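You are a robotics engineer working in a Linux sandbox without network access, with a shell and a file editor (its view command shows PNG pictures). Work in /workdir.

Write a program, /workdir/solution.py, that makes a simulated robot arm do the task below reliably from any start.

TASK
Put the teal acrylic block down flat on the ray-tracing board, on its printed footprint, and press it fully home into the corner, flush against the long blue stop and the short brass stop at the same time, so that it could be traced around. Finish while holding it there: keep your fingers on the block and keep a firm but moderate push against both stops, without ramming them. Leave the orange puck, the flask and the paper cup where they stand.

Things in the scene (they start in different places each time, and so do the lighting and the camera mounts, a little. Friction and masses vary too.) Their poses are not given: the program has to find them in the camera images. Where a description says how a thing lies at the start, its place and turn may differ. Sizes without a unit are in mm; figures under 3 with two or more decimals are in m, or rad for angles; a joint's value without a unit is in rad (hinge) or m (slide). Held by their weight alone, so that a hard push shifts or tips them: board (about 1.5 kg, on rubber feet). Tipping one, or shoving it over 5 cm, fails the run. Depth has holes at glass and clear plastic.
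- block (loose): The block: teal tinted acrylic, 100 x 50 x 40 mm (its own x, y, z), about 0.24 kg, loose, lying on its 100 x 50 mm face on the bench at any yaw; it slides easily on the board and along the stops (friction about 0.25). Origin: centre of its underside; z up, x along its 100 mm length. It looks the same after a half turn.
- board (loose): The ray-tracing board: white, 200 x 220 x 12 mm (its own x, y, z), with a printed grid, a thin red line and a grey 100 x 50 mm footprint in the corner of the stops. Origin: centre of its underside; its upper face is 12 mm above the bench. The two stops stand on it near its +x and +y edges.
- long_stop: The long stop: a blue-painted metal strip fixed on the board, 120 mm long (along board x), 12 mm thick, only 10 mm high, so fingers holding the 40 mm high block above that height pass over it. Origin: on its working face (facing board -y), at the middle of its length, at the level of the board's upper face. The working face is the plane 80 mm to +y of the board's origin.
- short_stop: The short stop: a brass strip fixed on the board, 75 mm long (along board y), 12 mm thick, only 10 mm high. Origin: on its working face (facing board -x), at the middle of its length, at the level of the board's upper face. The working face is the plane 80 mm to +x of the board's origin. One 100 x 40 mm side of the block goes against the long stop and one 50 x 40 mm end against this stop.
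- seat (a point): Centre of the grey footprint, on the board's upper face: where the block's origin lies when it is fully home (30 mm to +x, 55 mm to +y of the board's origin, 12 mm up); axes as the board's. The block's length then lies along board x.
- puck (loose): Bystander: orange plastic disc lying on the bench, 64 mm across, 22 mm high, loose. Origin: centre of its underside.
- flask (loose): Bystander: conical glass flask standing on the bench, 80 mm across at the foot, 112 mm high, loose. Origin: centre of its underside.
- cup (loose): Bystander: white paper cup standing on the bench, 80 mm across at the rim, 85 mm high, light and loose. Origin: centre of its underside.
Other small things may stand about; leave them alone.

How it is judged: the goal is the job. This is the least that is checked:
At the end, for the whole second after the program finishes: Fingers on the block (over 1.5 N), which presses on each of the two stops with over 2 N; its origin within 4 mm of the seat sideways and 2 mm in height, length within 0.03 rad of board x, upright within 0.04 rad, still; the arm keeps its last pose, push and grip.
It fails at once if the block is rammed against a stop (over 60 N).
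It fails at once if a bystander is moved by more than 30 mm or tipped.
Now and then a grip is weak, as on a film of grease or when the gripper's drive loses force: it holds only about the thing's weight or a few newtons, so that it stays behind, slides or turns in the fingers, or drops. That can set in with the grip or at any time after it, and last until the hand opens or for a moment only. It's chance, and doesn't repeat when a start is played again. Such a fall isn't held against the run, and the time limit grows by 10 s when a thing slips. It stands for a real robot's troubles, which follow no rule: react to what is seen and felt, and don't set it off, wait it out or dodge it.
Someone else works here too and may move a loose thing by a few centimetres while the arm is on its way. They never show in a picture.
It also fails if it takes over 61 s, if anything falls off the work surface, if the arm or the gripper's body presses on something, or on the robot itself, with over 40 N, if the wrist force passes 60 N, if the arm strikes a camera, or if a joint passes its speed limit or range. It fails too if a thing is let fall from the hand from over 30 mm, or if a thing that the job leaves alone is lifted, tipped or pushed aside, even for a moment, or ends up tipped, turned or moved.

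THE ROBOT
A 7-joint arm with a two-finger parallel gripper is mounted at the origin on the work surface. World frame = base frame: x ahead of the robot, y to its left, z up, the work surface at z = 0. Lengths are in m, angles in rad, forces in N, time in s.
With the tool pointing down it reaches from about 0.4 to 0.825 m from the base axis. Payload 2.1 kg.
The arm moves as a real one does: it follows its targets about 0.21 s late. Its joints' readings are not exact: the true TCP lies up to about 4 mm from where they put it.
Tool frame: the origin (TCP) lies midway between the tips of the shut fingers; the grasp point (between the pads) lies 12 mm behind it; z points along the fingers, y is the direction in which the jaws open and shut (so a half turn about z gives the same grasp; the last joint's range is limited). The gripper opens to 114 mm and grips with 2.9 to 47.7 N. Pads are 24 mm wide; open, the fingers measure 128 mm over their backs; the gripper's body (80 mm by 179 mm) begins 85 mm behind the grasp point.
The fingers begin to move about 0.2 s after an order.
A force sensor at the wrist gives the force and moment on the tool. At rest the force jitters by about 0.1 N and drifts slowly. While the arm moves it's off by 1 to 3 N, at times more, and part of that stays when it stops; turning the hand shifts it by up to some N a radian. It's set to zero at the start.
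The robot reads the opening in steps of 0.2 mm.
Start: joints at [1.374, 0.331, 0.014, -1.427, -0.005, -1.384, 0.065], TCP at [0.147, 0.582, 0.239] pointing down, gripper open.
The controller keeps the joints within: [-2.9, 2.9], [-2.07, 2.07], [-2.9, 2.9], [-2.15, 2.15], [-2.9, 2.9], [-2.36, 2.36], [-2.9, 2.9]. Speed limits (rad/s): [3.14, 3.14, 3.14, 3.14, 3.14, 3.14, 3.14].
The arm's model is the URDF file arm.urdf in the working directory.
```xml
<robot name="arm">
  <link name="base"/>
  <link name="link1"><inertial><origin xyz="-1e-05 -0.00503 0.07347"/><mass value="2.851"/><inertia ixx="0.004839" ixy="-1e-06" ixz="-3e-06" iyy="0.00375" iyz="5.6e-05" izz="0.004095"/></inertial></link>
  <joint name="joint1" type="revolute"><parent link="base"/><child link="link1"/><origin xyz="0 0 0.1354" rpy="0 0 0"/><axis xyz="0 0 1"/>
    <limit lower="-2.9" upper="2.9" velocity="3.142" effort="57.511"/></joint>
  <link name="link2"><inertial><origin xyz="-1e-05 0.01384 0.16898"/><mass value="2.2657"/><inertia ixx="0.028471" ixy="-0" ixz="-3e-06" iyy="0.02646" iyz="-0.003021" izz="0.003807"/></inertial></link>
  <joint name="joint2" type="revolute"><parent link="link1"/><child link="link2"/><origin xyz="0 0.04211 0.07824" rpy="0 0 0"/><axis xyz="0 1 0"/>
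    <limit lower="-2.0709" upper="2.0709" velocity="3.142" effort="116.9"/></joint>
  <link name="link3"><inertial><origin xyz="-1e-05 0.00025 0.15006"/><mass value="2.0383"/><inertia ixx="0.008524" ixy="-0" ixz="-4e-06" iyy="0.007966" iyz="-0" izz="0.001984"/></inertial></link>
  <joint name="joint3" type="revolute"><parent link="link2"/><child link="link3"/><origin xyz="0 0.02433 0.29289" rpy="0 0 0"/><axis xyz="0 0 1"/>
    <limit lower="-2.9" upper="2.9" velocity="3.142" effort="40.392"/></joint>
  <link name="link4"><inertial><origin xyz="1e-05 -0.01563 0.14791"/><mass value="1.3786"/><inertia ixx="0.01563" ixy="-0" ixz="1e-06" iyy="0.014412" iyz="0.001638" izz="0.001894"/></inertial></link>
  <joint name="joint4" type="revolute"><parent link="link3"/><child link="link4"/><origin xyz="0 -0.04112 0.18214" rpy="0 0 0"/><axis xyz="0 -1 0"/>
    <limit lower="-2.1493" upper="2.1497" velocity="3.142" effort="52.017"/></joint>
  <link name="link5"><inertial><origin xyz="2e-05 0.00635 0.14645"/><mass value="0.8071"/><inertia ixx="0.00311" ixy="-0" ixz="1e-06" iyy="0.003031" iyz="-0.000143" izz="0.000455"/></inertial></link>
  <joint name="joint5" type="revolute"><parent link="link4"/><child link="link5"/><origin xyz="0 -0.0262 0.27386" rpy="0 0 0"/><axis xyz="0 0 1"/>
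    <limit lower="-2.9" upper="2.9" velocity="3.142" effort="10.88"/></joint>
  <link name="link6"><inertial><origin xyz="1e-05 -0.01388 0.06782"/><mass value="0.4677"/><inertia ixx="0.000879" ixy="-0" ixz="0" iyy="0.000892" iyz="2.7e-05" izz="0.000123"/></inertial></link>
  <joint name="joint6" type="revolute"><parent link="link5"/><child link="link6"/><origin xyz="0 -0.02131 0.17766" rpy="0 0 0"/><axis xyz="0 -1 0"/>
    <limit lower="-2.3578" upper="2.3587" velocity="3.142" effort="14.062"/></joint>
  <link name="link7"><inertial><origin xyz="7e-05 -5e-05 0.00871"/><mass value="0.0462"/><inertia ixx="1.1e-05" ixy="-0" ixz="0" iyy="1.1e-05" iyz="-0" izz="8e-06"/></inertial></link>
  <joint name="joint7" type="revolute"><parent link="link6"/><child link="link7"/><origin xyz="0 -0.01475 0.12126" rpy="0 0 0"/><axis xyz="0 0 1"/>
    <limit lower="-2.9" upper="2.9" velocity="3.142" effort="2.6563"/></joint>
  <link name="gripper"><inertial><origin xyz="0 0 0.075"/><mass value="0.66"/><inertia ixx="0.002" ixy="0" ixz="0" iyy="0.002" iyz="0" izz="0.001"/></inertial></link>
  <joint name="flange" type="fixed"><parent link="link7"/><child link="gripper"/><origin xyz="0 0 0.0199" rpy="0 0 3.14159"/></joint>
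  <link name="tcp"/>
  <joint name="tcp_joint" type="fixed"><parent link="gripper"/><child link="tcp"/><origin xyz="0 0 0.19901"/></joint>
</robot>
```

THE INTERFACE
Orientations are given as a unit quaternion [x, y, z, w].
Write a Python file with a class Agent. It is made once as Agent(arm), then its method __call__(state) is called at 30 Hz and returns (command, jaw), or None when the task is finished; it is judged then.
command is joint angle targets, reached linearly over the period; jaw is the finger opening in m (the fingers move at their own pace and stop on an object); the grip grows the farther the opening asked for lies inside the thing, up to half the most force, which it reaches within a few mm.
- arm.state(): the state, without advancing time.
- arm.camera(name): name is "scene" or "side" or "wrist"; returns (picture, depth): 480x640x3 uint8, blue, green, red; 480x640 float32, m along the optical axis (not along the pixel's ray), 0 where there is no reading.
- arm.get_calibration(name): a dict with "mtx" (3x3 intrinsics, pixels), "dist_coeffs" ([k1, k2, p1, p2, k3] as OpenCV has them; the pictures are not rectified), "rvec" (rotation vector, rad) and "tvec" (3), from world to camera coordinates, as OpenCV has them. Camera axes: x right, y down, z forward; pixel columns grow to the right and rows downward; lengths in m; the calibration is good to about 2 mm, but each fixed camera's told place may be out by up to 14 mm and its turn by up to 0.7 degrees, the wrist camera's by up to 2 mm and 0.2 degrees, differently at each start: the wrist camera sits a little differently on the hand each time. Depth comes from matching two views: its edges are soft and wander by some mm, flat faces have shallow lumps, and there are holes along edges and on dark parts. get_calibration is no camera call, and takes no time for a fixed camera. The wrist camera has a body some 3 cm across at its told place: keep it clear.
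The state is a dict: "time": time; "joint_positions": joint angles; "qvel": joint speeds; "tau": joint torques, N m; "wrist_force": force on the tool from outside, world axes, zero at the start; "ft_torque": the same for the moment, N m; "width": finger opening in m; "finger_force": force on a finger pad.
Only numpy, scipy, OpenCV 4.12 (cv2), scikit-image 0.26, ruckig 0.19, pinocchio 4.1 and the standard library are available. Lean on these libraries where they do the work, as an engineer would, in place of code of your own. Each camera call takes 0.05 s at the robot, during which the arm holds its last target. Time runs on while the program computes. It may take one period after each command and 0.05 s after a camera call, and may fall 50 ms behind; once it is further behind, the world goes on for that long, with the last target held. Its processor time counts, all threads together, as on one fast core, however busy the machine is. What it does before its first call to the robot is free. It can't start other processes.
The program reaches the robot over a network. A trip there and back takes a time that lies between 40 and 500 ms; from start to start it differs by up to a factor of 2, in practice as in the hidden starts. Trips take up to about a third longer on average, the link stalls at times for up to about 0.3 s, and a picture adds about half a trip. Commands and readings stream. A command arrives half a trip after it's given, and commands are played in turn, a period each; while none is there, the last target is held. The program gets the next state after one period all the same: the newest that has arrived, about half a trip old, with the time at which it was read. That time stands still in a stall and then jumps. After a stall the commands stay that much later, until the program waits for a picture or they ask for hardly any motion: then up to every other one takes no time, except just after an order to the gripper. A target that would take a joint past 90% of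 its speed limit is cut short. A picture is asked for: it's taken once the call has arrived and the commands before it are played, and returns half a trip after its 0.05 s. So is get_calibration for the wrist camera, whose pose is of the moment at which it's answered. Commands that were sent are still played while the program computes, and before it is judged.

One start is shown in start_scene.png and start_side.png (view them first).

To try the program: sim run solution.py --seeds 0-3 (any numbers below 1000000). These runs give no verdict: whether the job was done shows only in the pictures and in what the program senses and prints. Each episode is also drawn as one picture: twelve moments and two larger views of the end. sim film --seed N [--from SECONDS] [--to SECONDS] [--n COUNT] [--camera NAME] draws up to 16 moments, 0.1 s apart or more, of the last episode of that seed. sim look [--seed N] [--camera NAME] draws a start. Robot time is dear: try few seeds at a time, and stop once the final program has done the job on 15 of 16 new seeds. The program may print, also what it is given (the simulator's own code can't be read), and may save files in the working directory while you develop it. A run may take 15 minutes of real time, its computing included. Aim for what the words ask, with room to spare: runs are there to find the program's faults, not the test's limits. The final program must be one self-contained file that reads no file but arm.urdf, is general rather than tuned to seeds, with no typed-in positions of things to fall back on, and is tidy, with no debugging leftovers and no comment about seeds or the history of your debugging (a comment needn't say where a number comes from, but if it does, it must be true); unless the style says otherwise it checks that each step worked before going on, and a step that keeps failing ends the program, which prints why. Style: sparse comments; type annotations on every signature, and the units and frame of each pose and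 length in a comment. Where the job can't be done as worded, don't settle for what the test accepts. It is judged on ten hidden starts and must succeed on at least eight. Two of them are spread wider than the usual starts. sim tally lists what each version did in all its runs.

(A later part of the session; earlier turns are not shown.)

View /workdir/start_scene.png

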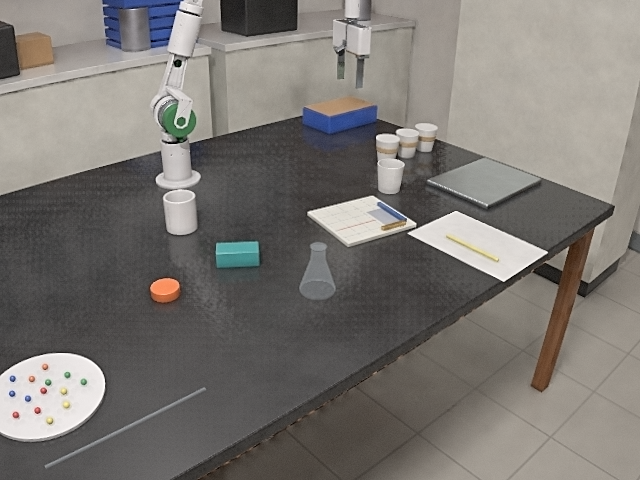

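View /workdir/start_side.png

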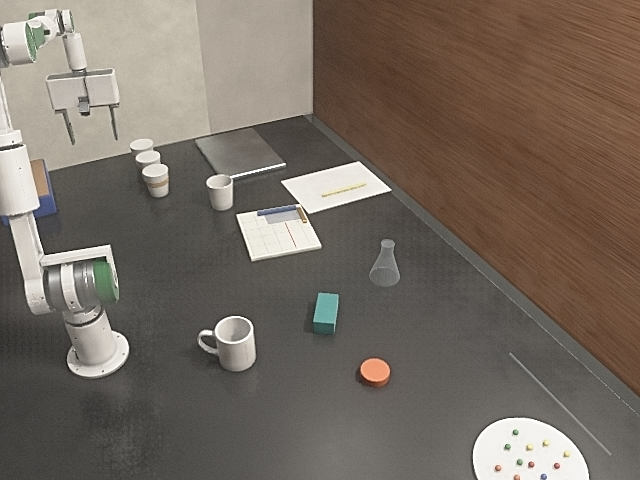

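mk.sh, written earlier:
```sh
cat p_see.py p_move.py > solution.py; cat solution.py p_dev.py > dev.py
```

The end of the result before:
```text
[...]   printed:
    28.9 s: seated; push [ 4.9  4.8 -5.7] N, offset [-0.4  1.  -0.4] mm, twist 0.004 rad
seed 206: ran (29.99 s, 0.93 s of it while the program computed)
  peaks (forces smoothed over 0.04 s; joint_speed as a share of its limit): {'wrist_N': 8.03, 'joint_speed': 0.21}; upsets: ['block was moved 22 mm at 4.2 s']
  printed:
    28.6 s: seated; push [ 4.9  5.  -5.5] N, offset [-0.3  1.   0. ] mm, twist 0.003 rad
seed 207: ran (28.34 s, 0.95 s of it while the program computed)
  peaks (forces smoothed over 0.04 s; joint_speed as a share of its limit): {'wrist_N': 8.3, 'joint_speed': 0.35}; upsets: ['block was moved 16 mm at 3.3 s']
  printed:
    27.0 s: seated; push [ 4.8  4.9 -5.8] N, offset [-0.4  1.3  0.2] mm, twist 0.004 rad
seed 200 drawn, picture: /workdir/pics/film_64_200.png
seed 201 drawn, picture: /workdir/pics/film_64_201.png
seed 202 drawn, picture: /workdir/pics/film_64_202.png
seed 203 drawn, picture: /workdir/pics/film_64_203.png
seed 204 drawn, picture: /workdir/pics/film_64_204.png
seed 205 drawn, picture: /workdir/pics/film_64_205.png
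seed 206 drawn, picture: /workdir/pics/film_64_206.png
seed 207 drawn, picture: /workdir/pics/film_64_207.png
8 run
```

```bash
cd /workdir; sim run solution.py --seeds 208-215; python3 -c "
import cv2,glob,numpy as np
T=[]
for s in range(200,216):
    im=cv2.imread(glob.glob(f'pics/film_*_{s}.png')[0]); t=im[675:]; T.append(cv2.resize(np.hstack([t[100:420,130:430],t[40:360,640:1140]]),None,fx=.62,fy=.62,interpolation=cv2.INTER_AREA))
cv2.imwrite('m.png',np.vstack([np.hstack(T[i:i+4]) for i in range(0,16,4)]))"
```

View /workdir/m.png

```text
seed 208: ran (29.02 s, 0.87 s of it while the program computed)
  peaks (forces smoothed over 0.04 s; joint_speed as a share of its limit): {'wrist_N': 7.72, 'joint_speed': 0.23}
  printed:
    27.7 s: seated; push [ 4.7  5.  -5.3] N, offset [0.3 0.7 0.1] mm, twist 0.006 rad
seed 209: ran (27.36 s, 1.0 s of it while the program computed)
  peaks (forces smoothed over 0.04 s; joint_speed as a share of its limit): {'wrist_N': 8.43, 'joint_speed': 0.24}
  printed:
    26.0 s: seated; push [ 4.8  5.  -5.2] N, offset [-0.4  0.4 -0.2] mm, twist 0.003 rad
seed 210: ran (29.97 s, 0.96 s of it while the program computed)
  peaks (forces smoothed over 0.04 s; joint_speed as a share of its limit): {'wrist_N': 8.13, 'joint_speed': 0.22}; upsets: ['block was moved 23 mm at 3.7 s']
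  printed:
    28.6 s: seated; push [ 4.9  4.2 -5.4] N, offset [-0.2  1.   0.2] mm, twist 0.001 rad
seed 211: ran (28.11 s, 0.9 s of it while the program computed)
  peaks (forces smoothed over 0.04 s; joint_speed as a share of its limit): {'wrist_N': 8.33, 'joint_speed': 0.45}; upsets: ['block was moved 22 mm at 3.3 s']
  printed:
    26.8 s: seated; push [ 4.9  4.5 -5.4] N, offset [0.2 1.2 0.2] mm, twist 0.003 rad
seed 212: ran (29.01 s, 0.92 s of it while the program computed)
  peaks (forces smoothed over 0.04 s; joint_speed as a share of its limit): {'wrist_N': 8.07, 'joint_speed': 0.24}
  printed:
    27.6 s: seated; push [ 4.8  4.8 -5.6] N, offset [-0.1  0.6 -0.2] mm, twist 0.002 rad
seed 213: ran (28.87 s, 0.87 s of it while the program computed)
  peaks (forces smoothed over 0.04 s; joint_speed as a share of its limit): {'wrist_N': 7.1, 'joint_speed': 0.25}
  printed:
    27.5 s: seated; push [ 4.9  4.  -5.3] N, offset [-0.3  0.7  0.3] mm, twist 0.004 rad
seed 214: ran (32.55 s, 0.92 s of it while the program computed)
  peaks (forces smoothed over 0.04 s; joint_speed as a share of its limit): {'wrist_N': 8.0, 'joint_speed': 0.32}; upsets: ['block was moved 24 mm at 3.5 s']
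  printed:
    31.2 s: seated; push [ 5.   4.4 -5.6] N, offset [0.8 1.  0. ] mm, twist 0.004 rad
seed 215: ran (31.22 s, 0.94 s of it while the program computed)
  peaks (forces smoothed over 0.04 s; joint_speed as a share of its limit): {'wrist_N': 8.67, 'joint_speed': 0.34}; upsets: ['block was moved 25 mm at 3.3 s']
  printed:
    29.9 s: seated; push [ 4.9  4.6 -5.5] N, offset [-0.6  0.8  0.1] mm, twist 0.003 rad
seed 208 drawn, picture: /workdir/pics/film_72_208.png
seed 209 drawn, picture: /workdir/pics/film_72_209.png
seed 210 drawn, picture: /workdir/pics/film_72_210.png
seed 211 drawn, picture: /workdir/pics/film_72_211.png
seed 212 drawn, picture: /workdir/pics/film_72_212.png
seed 213 drawn, picture: /workdir/pics/film_72_213.png
seed 214 drawn, picture: /workdir/pics/film_72_214.png
seed 215 drawn, picture: /workdir/pics/film_72_215.png
8 run
```

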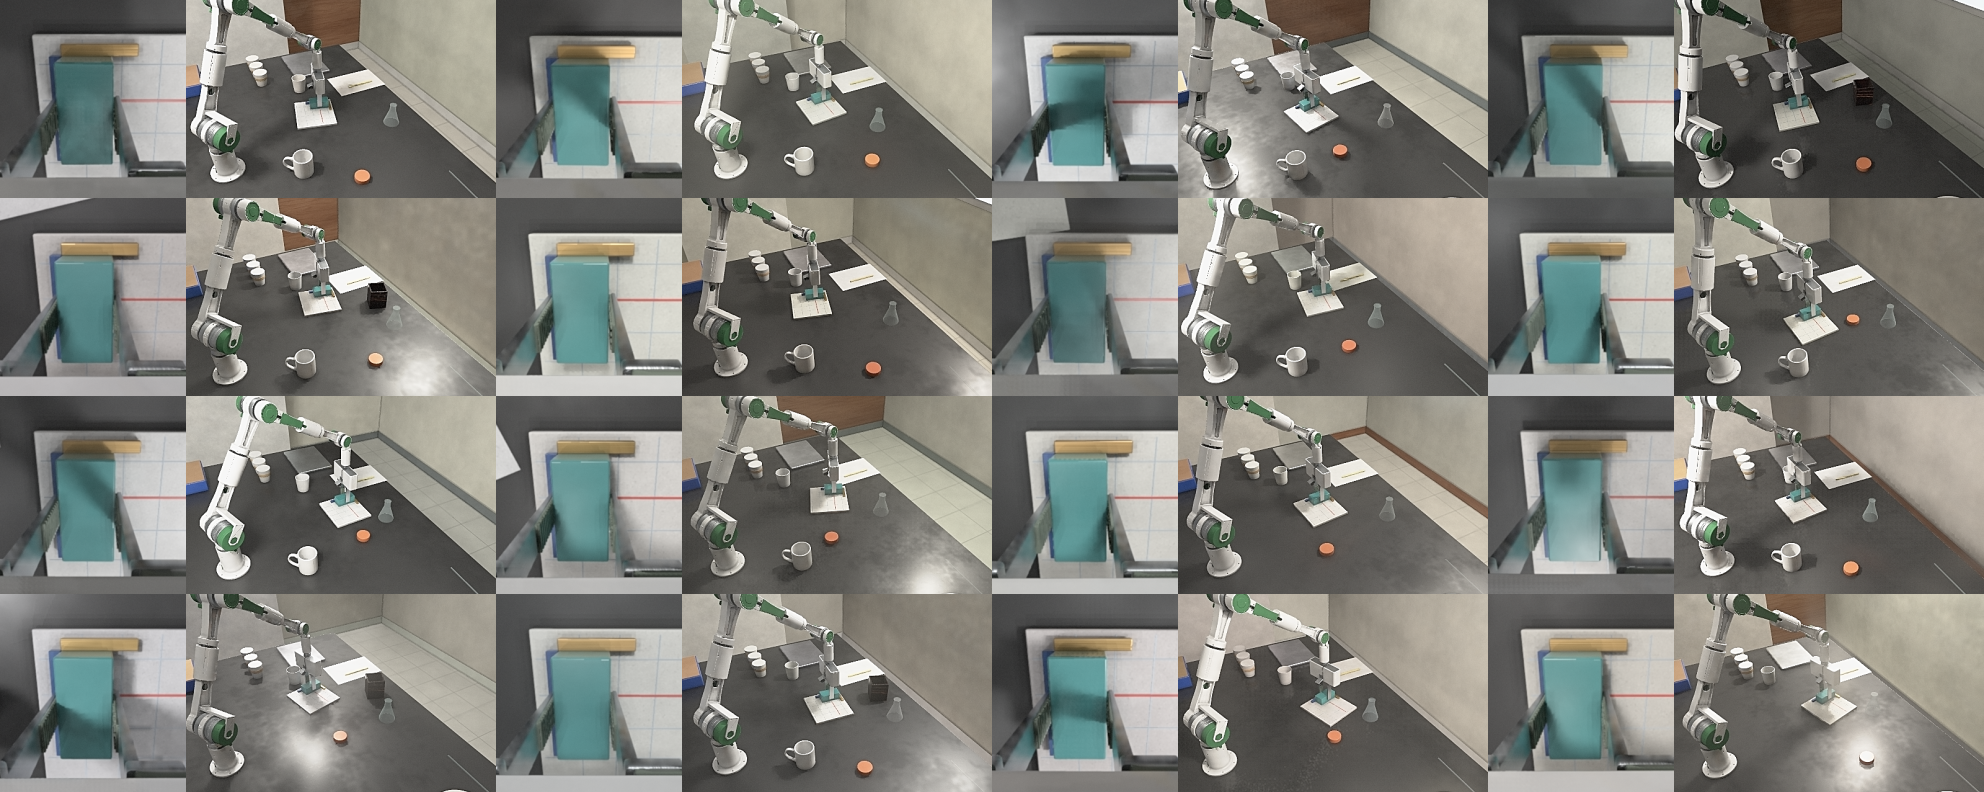

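```bash
cd /workdir; md5sum solution.py; sed -n 26,335p solution.py; grep -n -i "seed\|debug\|pickle" solution.py; sim tally | tail -22; mkdir -p dev_files; mv data starts *.bak t[0-9]*.py ev*.py p_*.py d[123].py dev.py exp.py inj.py lib.py mid.py old.py plot.py snap.py survey.py mk.sh m.png m2.png dev_files/; ls
```

```text
6298f9b1bbe17e908b40cc3255f7a07d  solution.py
Steps = Generator[Command, None, Any]


@dataclass(frozen=True)
class Box:
    low: tuple[float, float, float]  # m, frame of the block or the board
    high: tuple[float, float, float]  # m, same frame
    colour: tuple[float, float, float]  # blue, green, red weights that make it stand out
    crisp: bool = False  # whether its upper edges also stand out against its own side faces


BLOCK = Box((-0.05, -0.025, 0.0), (0.05, 0.025, 0.04), (0.0, 1.0, -1.0))
SLAB = Box((-0.1, -0.11, 0.0), (0.1, 0.11, 0.012), (0.33, 0.33, 0.33), crisp=True)
LONG_STOP = Box((-0.04, 0.08, 0.012), (0.08, 0.092, 0.022), (1.0, 0.0, -1.0))
SHORT_STOP = Box((0.08, 0.005, 0.012), (0.092, 0.08, 0.022), (-1.0, 0.0, 1.0))
RED_LINE = Box((0.0285, -0.09, 0.012), (0.0315, 0.02, 0.012), (-0.5, -0.5, 1.0), crisp=True)
BOARD_PARTS = (SLAB, LONG_STOP, SHORT_STOP, RED_LINE)
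BLOCK_LENGTH, BLOCK_WIDTH, BLOCK_HEIGHT = np.subtract(BLOCK.high, BLOCK.low)  # m
SEAT = np.array([0.03, 0.055, 0.012])  # m, board frame
FLASK_HEIGHT = 0.112  # m
SEARCH_LOW, SEARCH_HIGH = np.array([0.1, -0.8]), np.array([1.0, 0.8])  # m, world xy
CELL = 0.005  # m, cell of the top-down maps

PERIOD = 1 / 30  # s
JAW_OPEN, JAW_SHUT = 0.072, 0.04  # m
GRIP_HEIGHT = 0.018  # m, fingertips over the block's underside: they clear the stops
OVER_BLOCK = 0.075  # m, fingertips over the block's underside before they straddle it
TRAVEL_HEIGHT = 0.18  # m, world z of the fingertips when the empty hand travels
CARRY_HEIGHT = 0.045  # m, least height of the carried block's underside over the bench
FREE_SPOT = np.array([0.005, 0.005, 0.012])  # m, board frame: room for the block, clear of stops
FIRM_GRIP = 12.0  # N on a pad
# N, board frame: on the short stop, the long stop and the board. The board stands loose, so a
# gentler push, with more load on its feet, follows each one that makes it slide.
PUSHES = ((4.1, 4.1, -5.0), (3.7, 3.7, -6.0), (3.4, 3.4, -7.0))
FLUSH_MOMENT = 0.12  # N m about z; a block that bears on one corner feels about twice this
JOINT_STIFFNESS = np.array([770.0, 1300.0, 550.0, 730.0, 250.0, 360.0, 60.0])  # N m/rad, roughly
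ATTEMPTS = 5


class Setback(Exception):
    """A step didn't work, but a fresh grip may help."""


class Failure(Exception):
    """The job can't go on."""


def make_pose(position: Array | tuple[float, ...], yaw: float = 0.0) -> Array:
    """Upright pose from a position (m) and a yaw (rad), in the position's frame."""
    pose = np.eye(4)
    pose[:3, :3] = Rotation.from_euler("z", yaw).as_matrix()
    pose[:3, 3] = position
    return pose


def apply(pose: Array, points: Array) -> Array:
    """Points (m) from the pose's own frame to its parent frame."""
    return points @ pose[:3, :3].T + pose[:3, 3]


def yaw_of(pose: Array) -> float:
    """Heading (rad) of a pose's x axis in its parent frame."""
    return float(np.arctan2(pose[1, 0], pose[0, 0]))


def tilt_of(pose: Array) -> float:
    """Angle (rad) between a pose's z axis and its parent frame's."""
    return float(np.arccos(min(1.0, abs(pose[2, 2]))))


def nearest_half_turn(yaw: float, reference: float) -> float:
    """The yaw (rad) plus whole half turns that lies nearest the reference (rad)."""
    return reference + (yaw - reference + np.pi / 2) % np.pi - np.pi / 2


def grid(low: Array, high: Array) -> Array:
    """Cell centres (m) between two xy corners, indexed [x, y, coordinate]."""
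    axes = [np.arange(a, b + CELL / 2, CELL) for a, b in zip(low, high)]
    return np.stack(np.meshgrid(*axes, indexing="ij"), axis=-1)


def fit_plane(points: Array, level: float, bands: tuple[float, ...]) -> Array | None:
    """(a, b, c) of z = a x + b y + c through the points near z = level; all lengths in m."""
    rows = np.c_[points[:, :2], np.ones(len(points))]
    plane = np.array([0.0, 0.0, level])
    for band in bands:
        near = np.abs(points[:, 2] - rows @ plane) < band
        if near.sum() < 20:
            return None
        plane = np.linalg.lstsq(rows[near], points[near, 2], rcond=None)[0]
    return plane


class Lens:
    def __init__(self, calibration: dict[str, Any]) -> None:
        self.matrix = np.asarray(calibration["mtx"], float)
        self.distortion = np.asarray(calibration["dist_coeffs"], float).ravel()
        to_camera = np.eye(4)
        to_camera[:3, :3] = cv2.Rodrigues(np.asarray(calibration["rvec"], float))[0]
        to_camera[:3, 3] = np.ravel(calibration["tvec"])
        self.pose = np.linalg.inv(to_camera)  # world, when the calibration was read
        pixels = np.mgrid[:480, :640][::-1].reshape(2, -1).T.astype(np.float32)
        flat = cv2.undistortPoints(pixels[:, None], self.matrix, self.distortion)
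        self.rays = np.dstack([flat.reshape(480, 640, 2), np.ones((480, 640), np.float32)])

    def project(self, points: Array) -> Array:
        """Pixels of points (m, camera frame); far outside the picture for those out of sight."""
        k1, k2, p1, p2, k3 = self.distortion
        x, y = (points[..., i] / np.maximum(points[..., 2], 1e-3) for i in (0, 1))
        r2 = x * x + y * y
        gain = 1 + r2 * (k1 + r2 * (k2 + r2 * k3))
        bent = np.stack([x * gain + 2 * p1 * x * y + p2 * (r2 + 2 * x * x),
                         y * gain + 2 * p2 * x * y + p1 * (r2 + 2 * y * y)], axis=-1)
        pixels = bent * np.diag(self.matrix)[:2] + self.matrix[:2, 2]
        pixels[r2 > 1.3 * np.sum(self.rays[0, 0, :2] ** 2)] = -100
        return pixels.astype(np.float32)


class View:
    """One picture with its point cloud in the bench frame."""

    def __init__(self, picture: Array, depth: Array, lens: Lens, pose: Array) -> None:
        """The pose is the camera's, in the world."""
        self.picture = picture.astype(np.float32)
        self.depth, self.lens, self.pose = depth, lens, pose
        self.points = cv2.transform(lens.rays * depth[..., None], pose[:3])
        self.valid = (depth > 0) & (cv2.inRange(
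            self.points, (*SEARCH_LOW, -0.04), (*SEARCH_HIGH, 1.0)) > 0)
        sample = self.points[::5, ::5][self.valid[::5, ::5]]
        sample = sample[sample[:, 2] < 0.04]
        self.zoom = 1.0  # how much larger things look than their depth suggests
        self.bench = np.zeros(3)
        if len(sample):
            noise = 0.0015 + 0.004 * pose[2, 3]
            plane = fit_plane(sample, np.percentile(sample[:, 2], 20), (2 * noise,) + (noise,) * 3)
            self.bench = self.bench if plane is None else plane
        self.points[..., 2] -= self.bench_z(self.points)

    def bench_z(self, points: Array) -> Array:
        """World z (m) of the bench under the points (m)."""
        return points[..., 0] * self.bench[0] + points[..., 1] * self.bench[1] + self.bench[2]

    def to_world(self, pose: Array) -> Array:
        """A pose from the bench frame to the world."""
        world = pose.copy()
        world[2, 3] += self.bench_z(pose[:3, 3])
        return world

    def sample(self, image: Array, points: Array, outside: float = 0.0) -> Array:
        """The image's values where a 2D array of points (m, bench frame) shows."""
        world = points.copy()
        world[..., :2] += (self.zoom - 1) * (points[..., :2] - self.pose[:2, 3])
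        world[..., 2] += self.bench_z(points)
        pixels = self.lens.project(apply(np.linalg.inv(self.pose), world))
        return cv2.remap(image, pixels, None, cv2.INTER_LINEAR, borderValue=outside)

    def heights(self) -> Array:
        """Height over the bench (m) for each pixel, -1 where unknown."""
        return np.where(self.valid, self.points[..., 2], np.float32(-1))

    def teal(self) -> Array:
        blue, green, red = cv2.split(self.picture)
        return ((np.minimum(blue, green) - red > 0.1 * green + 4)
                & (blue > 0.78 * green) & (green > 0.84 * blue))


def outline(box: Box, eye: Array) -> tuple[Array, Array]:
    """Points on the upper edges that stand out from an eye, and their normals (m, box's frame)."""
    points, normals = [], []
    for axis in (0, 1):
        along = np.arange(box.low[1 - axis] + 0.005, box.high[1 - axis] - 0.004, 0.003)
        for sign, face in ((-1, box.low[axis]), (1, box.high[axis])):
            if box.crisp or sign * (eye[axis] - face) < 0:
                edge = np.full((len(along), 3), box.high[2])
                edge[:, axis], edge[:, 1 - axis] = face, along
                points.append(edge)
                normals.append(np.tile(sign * np.eye(3)[axis], (len(along), 1)))
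    return np.vstack(points), np.vstack(normals)


def fit_outline(view: View, pose: Array, boxes: tuple[Box, ...], reaches: tuple[float, ...],
                fit_zoom: bool = False) -> Array | None:
    """Slide and turn a pose (bench frame) until the boxes' outlines lie on the picture's edges.

    Each round looks for edges within one of the reaches (m) of the outlines.
    """
    heights = cv2.dilate(view.heights(), np.ones((5, 5), np.uint8))
    for reach in reaches:
        offsets = np.linspace(-reach, reach, 41)
        eye = apply(np.linalg.inv(pose), view.pose[:3, 3])
        rows, shifts = [], []
        for box in boxes:
            points, normals = outline(box, eye)
            probes = apply(pose, points[:, None] + offsets[:, None] * normals[:, None])
            ceiling = pose[2, 3] + box.high[2] + 0.015
            seen = view.sample(heights, probes, outside=10.0).max(axis=1) < ceiling
            profile = cv2.GaussianBlur(view.sample(view.picture, probes) @ box.colour, (7, 1), 0)
            edge = np.maximum(-np.gradient(profile, axis=1), 0)
            peak = edge.argmax(axis=1)
            weight = np.maximum(edge - 0.5 * edge.max(axis=1, keepdims=True), 0)
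            weight *= np.abs(offsets - offsets[peak, None]) < 0.002
            seen &= (edge.max(axis=1) > 4000 * (offsets[1] - offsets[0])) & (abs(peak - 20) < 18)
            lever = points[:, 0] * normals[:, 1] - points[:, 1] * normals[:, 0]
            spread = np.sum((points - eye) * normals, axis=1) * fit_zoom
            rows.append(np.c_[normals[:, :2], lever, spread][seen])
            shifts.append(weight[seen] @ offsets / weight[seen].sum(axis=1))
        # A weak prior keeps the zoom at one where the edges don't tell it.
        a = np.vstack([*rows, (0, 0, 0, 0.05)])
        b = np.r_[np.concatenate(shifts), 0.05 * (1 - view.zoom) * fit_zoom]
        if len(b) < 20:
            return None
        step = least_squares(lambda x: a @ x - b, np.zeros(4), jac=lambda x: a.copy(),
                             loss="cauchy", f_scale=reach / 6, x_scale=(1, 1, 15, 15)).x
        view.zoom = float(np.clip(view.zoom + step[3], 0.97, 1.03))
        pose = pose @ make_pose((step[0], step[1], 0.0), step[2])
    agreeing = a[np.abs(a @ step - b) < 0.0012]
    return pose if np.abs(agreeing[:, :2]).sum(axis=0).min() >= 8 else None


def top_face(view: View, seed: Array) -> tuple[Array, Array] | None:
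    """Plane and points (m, bench frame) of the upper face that a mask's pixels partly cover."""
    points = view.points[seed]
    points = points[::1 + len(points) // 3000]
    plane = fit_plane(points, np.percentile(points[:, 2], 65), (0.007, 0.005, 0.003, 0.003))
    if plane is None:
        return None
    # Glare bleaches the colour, so the face is grown by depth; the opening cuts the fingers off.
    distance = float(np.median(view.depth[seed]))
    gap = view.points @ np.float32([plane[0], plane[1], -1]) + np.float32(plane[2])
    inner = cv2.erode(view.teal().astype(np.uint8), np.ones((13, 13), np.uint8))
    face = np.where(view.valid, np.abs(gap) < 0.002 + 0.002 * distance, inner)
    face = cv2.morphologyEx(face, cv2.MORPH_CLOSE, np.ones((3, 3), np.uint8))
    size = 1 + 2 * max(1, round(0.004 * view.lens.matrix[0, 0] / distance))
    face = cv2.morphologyEx(face, cv2.MORPH_OPEN, np.ones((size, size), np.uint8))
    labels = cv2.connectedComponents(face)[1]
    votes = np.bincount(labels[seed & (face > 0)], minlength=1)
    face = (labels == votes.argmax()) & view.valid & (np.abs(gap) < 0.005)
    return (plane, view.points[face]) if votes.max() > 20 else None


def spot_block(view: View) -> Array | None:
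    """Pose of the block (bench frame) from the upper face of a raised teal patch."""
    heights = view.heights()
    mask = view.teal() & (heights > 0.025) & (heights < 0.25)
    labels = cv2.connectedComponents(mask.astype(np.uint8))[1]
    areas = np.bincount(labels[mask], minlength=1)
    for label in np.argsort(-areas)[:3]:
        found = top_face(view, labels == label) if areas[label] > 60 else None
        if found is None:
            continue
        plane, top = found
        centre, size, angle = cv2.minAreaRect(top[:, :2].astype(np.float32))
        if not (0.07 < max(size) < 0.13 and 0.03 < min(size) < 0.075):
            continue
        yaw = np.radians(angle) + (np.pi / 2 if size[1] > size[0] else 0.0)
        eye = view.pose[:2, 3]
        pose = make_pose((*(eye + (centre - eye) / view.zoom), plane @ (*centre, 1.0)), yaw)
        lean = Rotation.align_vectors([[-plane[0], -plane[1], 1.0]], [[0.0, 0.0, 1.0]])[0]
        pose[:3, :3] = lean.as_matrix() @ pose[:3, :3]
        return pose @ make_pose((0.0, 0.0, -BLOCK_HEIGHT))
    return None


def measure_block(view: View) -> Array | None:
    """Pose of the block (bench frame) from a close view: place from depth, yaw from the picture."""
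    rough = spot_block(view)
    fine = None if rough is None else fit_outline(view, rough, (BLOCK,), (0.006, 0.003, 0.003))
    if fine is not None and abs(np.sin(yaw_of(fine) - yaw_of(rough))) < 0.05:
        rough[:3, :3] = fine[:3, :3]
    return rough


def spot_board(view: View, low: Array, high: Array, yaws: Array) -> tuple[float, Array]:
    """Score (up to 2.8) and rough pose (bench frame) of the board between two xy corners (m)."""
    cells = grid(low, high)
    blue, green, red = cv2.split(view.picture)
    heights = view.heights()
    flat = heights < 0.035
    layers = (((heights > 0.006) & flat) * np.float32(1) - (np.abs(heights) < 0.006),
              (blue - np.maximum(green, red) > 0.12 * blue + 3) & flat,
              (red - blue > 0.22 * red + 3) & (green > 0.62 * red) & flat)
    boxes = (SLAB, LONG_STOP, SHORT_STOP)
    top_down = cv2.GaussianBlur(np.dstack([
        view.sample(layer.astype(np.float32),
                    np.dstack([cells, np.full(cells.shape[:2], box.high[2] - 0.003)]))
        for layer, box in zip(layers, boxes)]), (3, 3), 0)

    half = 34
    local = grid(np.full(2, -half * CELL), np.full(2, half * CELL))

    def cover(box: Box, margin: float = 0.0) -> Array:
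        return np.all((local > np.subtract(box.low[:2], margin))
                      & (local < np.add(box.high[:2], margin)), axis=-1)

    template = np.dstack([cover(box) / cover(box).sum() for box in boxes]).astype(np.float32)
    rim = cover(SLAB, 0.02) & ~cover(SLAB)
    template[..., 0] -= rim / rim.sum()
    template[..., 1:] *= 0.4
    best = (-np.inf, np.eye(4))
    for yaw in yaws:
        turn = cv2.getRotationMatrix2D((half, half), np.degrees(yaw), 1.0)
        scores = cv2.matchTemplate(
            top_down, cv2.warpAffine(template, turn, template.shape[:2]), cv2.TM_CCORR)
        _, score, _, (j, i) = cv2.minMaxLoc(scores)
        if score > best[0]:
            best = (score, make_pose((*cells[i + half, j + half], 0.0), yaw))
    return best


def measure_board(view: View, guess: Array) -> Array | None:
245:def top_face(view: View, seed: Array) -> tuple[Array, Array] | None:
247:    points = view.points[seed]
253:    distance = float(np.median(view.depth[seed]))
261:    votes = np.bincount(labels[seed & (face > 0)], minlength=1)
versions 1-6: 20 runs
version 7, dev.py: 4 runs, on seeds 3-6; peak wrist force 10 N, highest fall 0 mm, largest shift of a thing to be left alone 0 mm
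version 8, dev.py: 4 runs, on seeds 6-9; peak wrist force 12 N, highest fall 0 mm, largest shift of a thing to be left alone 0 mm
version 9, dev.py: 4 runs, on seeds 6-9; peak wrist force 8 N, highest fall 0 mm, largest shift of a thing to be left alone 0 mm
version 10, dev.py: 4 runs, on seeds 8-11; peak wrist force 8 N, highest fall 0 mm, largest shift of a thing to be left alone 0 mm
version 11, dev.py: 4 runs, on seeds 12-15; peak wrist force 9 N, highest fall 0 mm, largest shift of a thing to be left alone 0 mm
version 12, d1.py: 1 runs, on seeds 16; peak wrist force 8 N, highest fall 32 mm, largest shift of a thing to be left alone 0 mm
version 13, d2.py: 2 runs, on seeds 17-18; peak wrist force 8 N, highest fall 31 mm, largest shift of a thing to be left alone 0 mm
version 14, d3.py: 1 runs, on seeds 15; peak wrist force 7 N, highest fall 0 mm, largest shift of a thing to be left alone 0 mm
version 15, solution.py: 8 runs, on seeds 100-107; peak wrist force 9 N, highest fall 0 mm, largest shift of a thing to be left alone 0 mm
version 16, dev.py: 2 runs, on seeds 106-107; peak wrist force 9 N, highest fall 0 mm, largest shift of a thing to be left alone 0 mm
version 17, dev.py: 2 runs, on seeds 106-107; peak wrist force 8 N, highest fall 0 mm, largest shift of a thing to be left alone 0 mm
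version 18, solution.py as it stands: 16 runs, on seeds 200-215; peak wrist force 9 N, highest fall 0 mm, largest shift of a thing to be left alone 0 mm
arm.urdf
dev_files
pics
solution.py
start_scene.png
start_side.png
```

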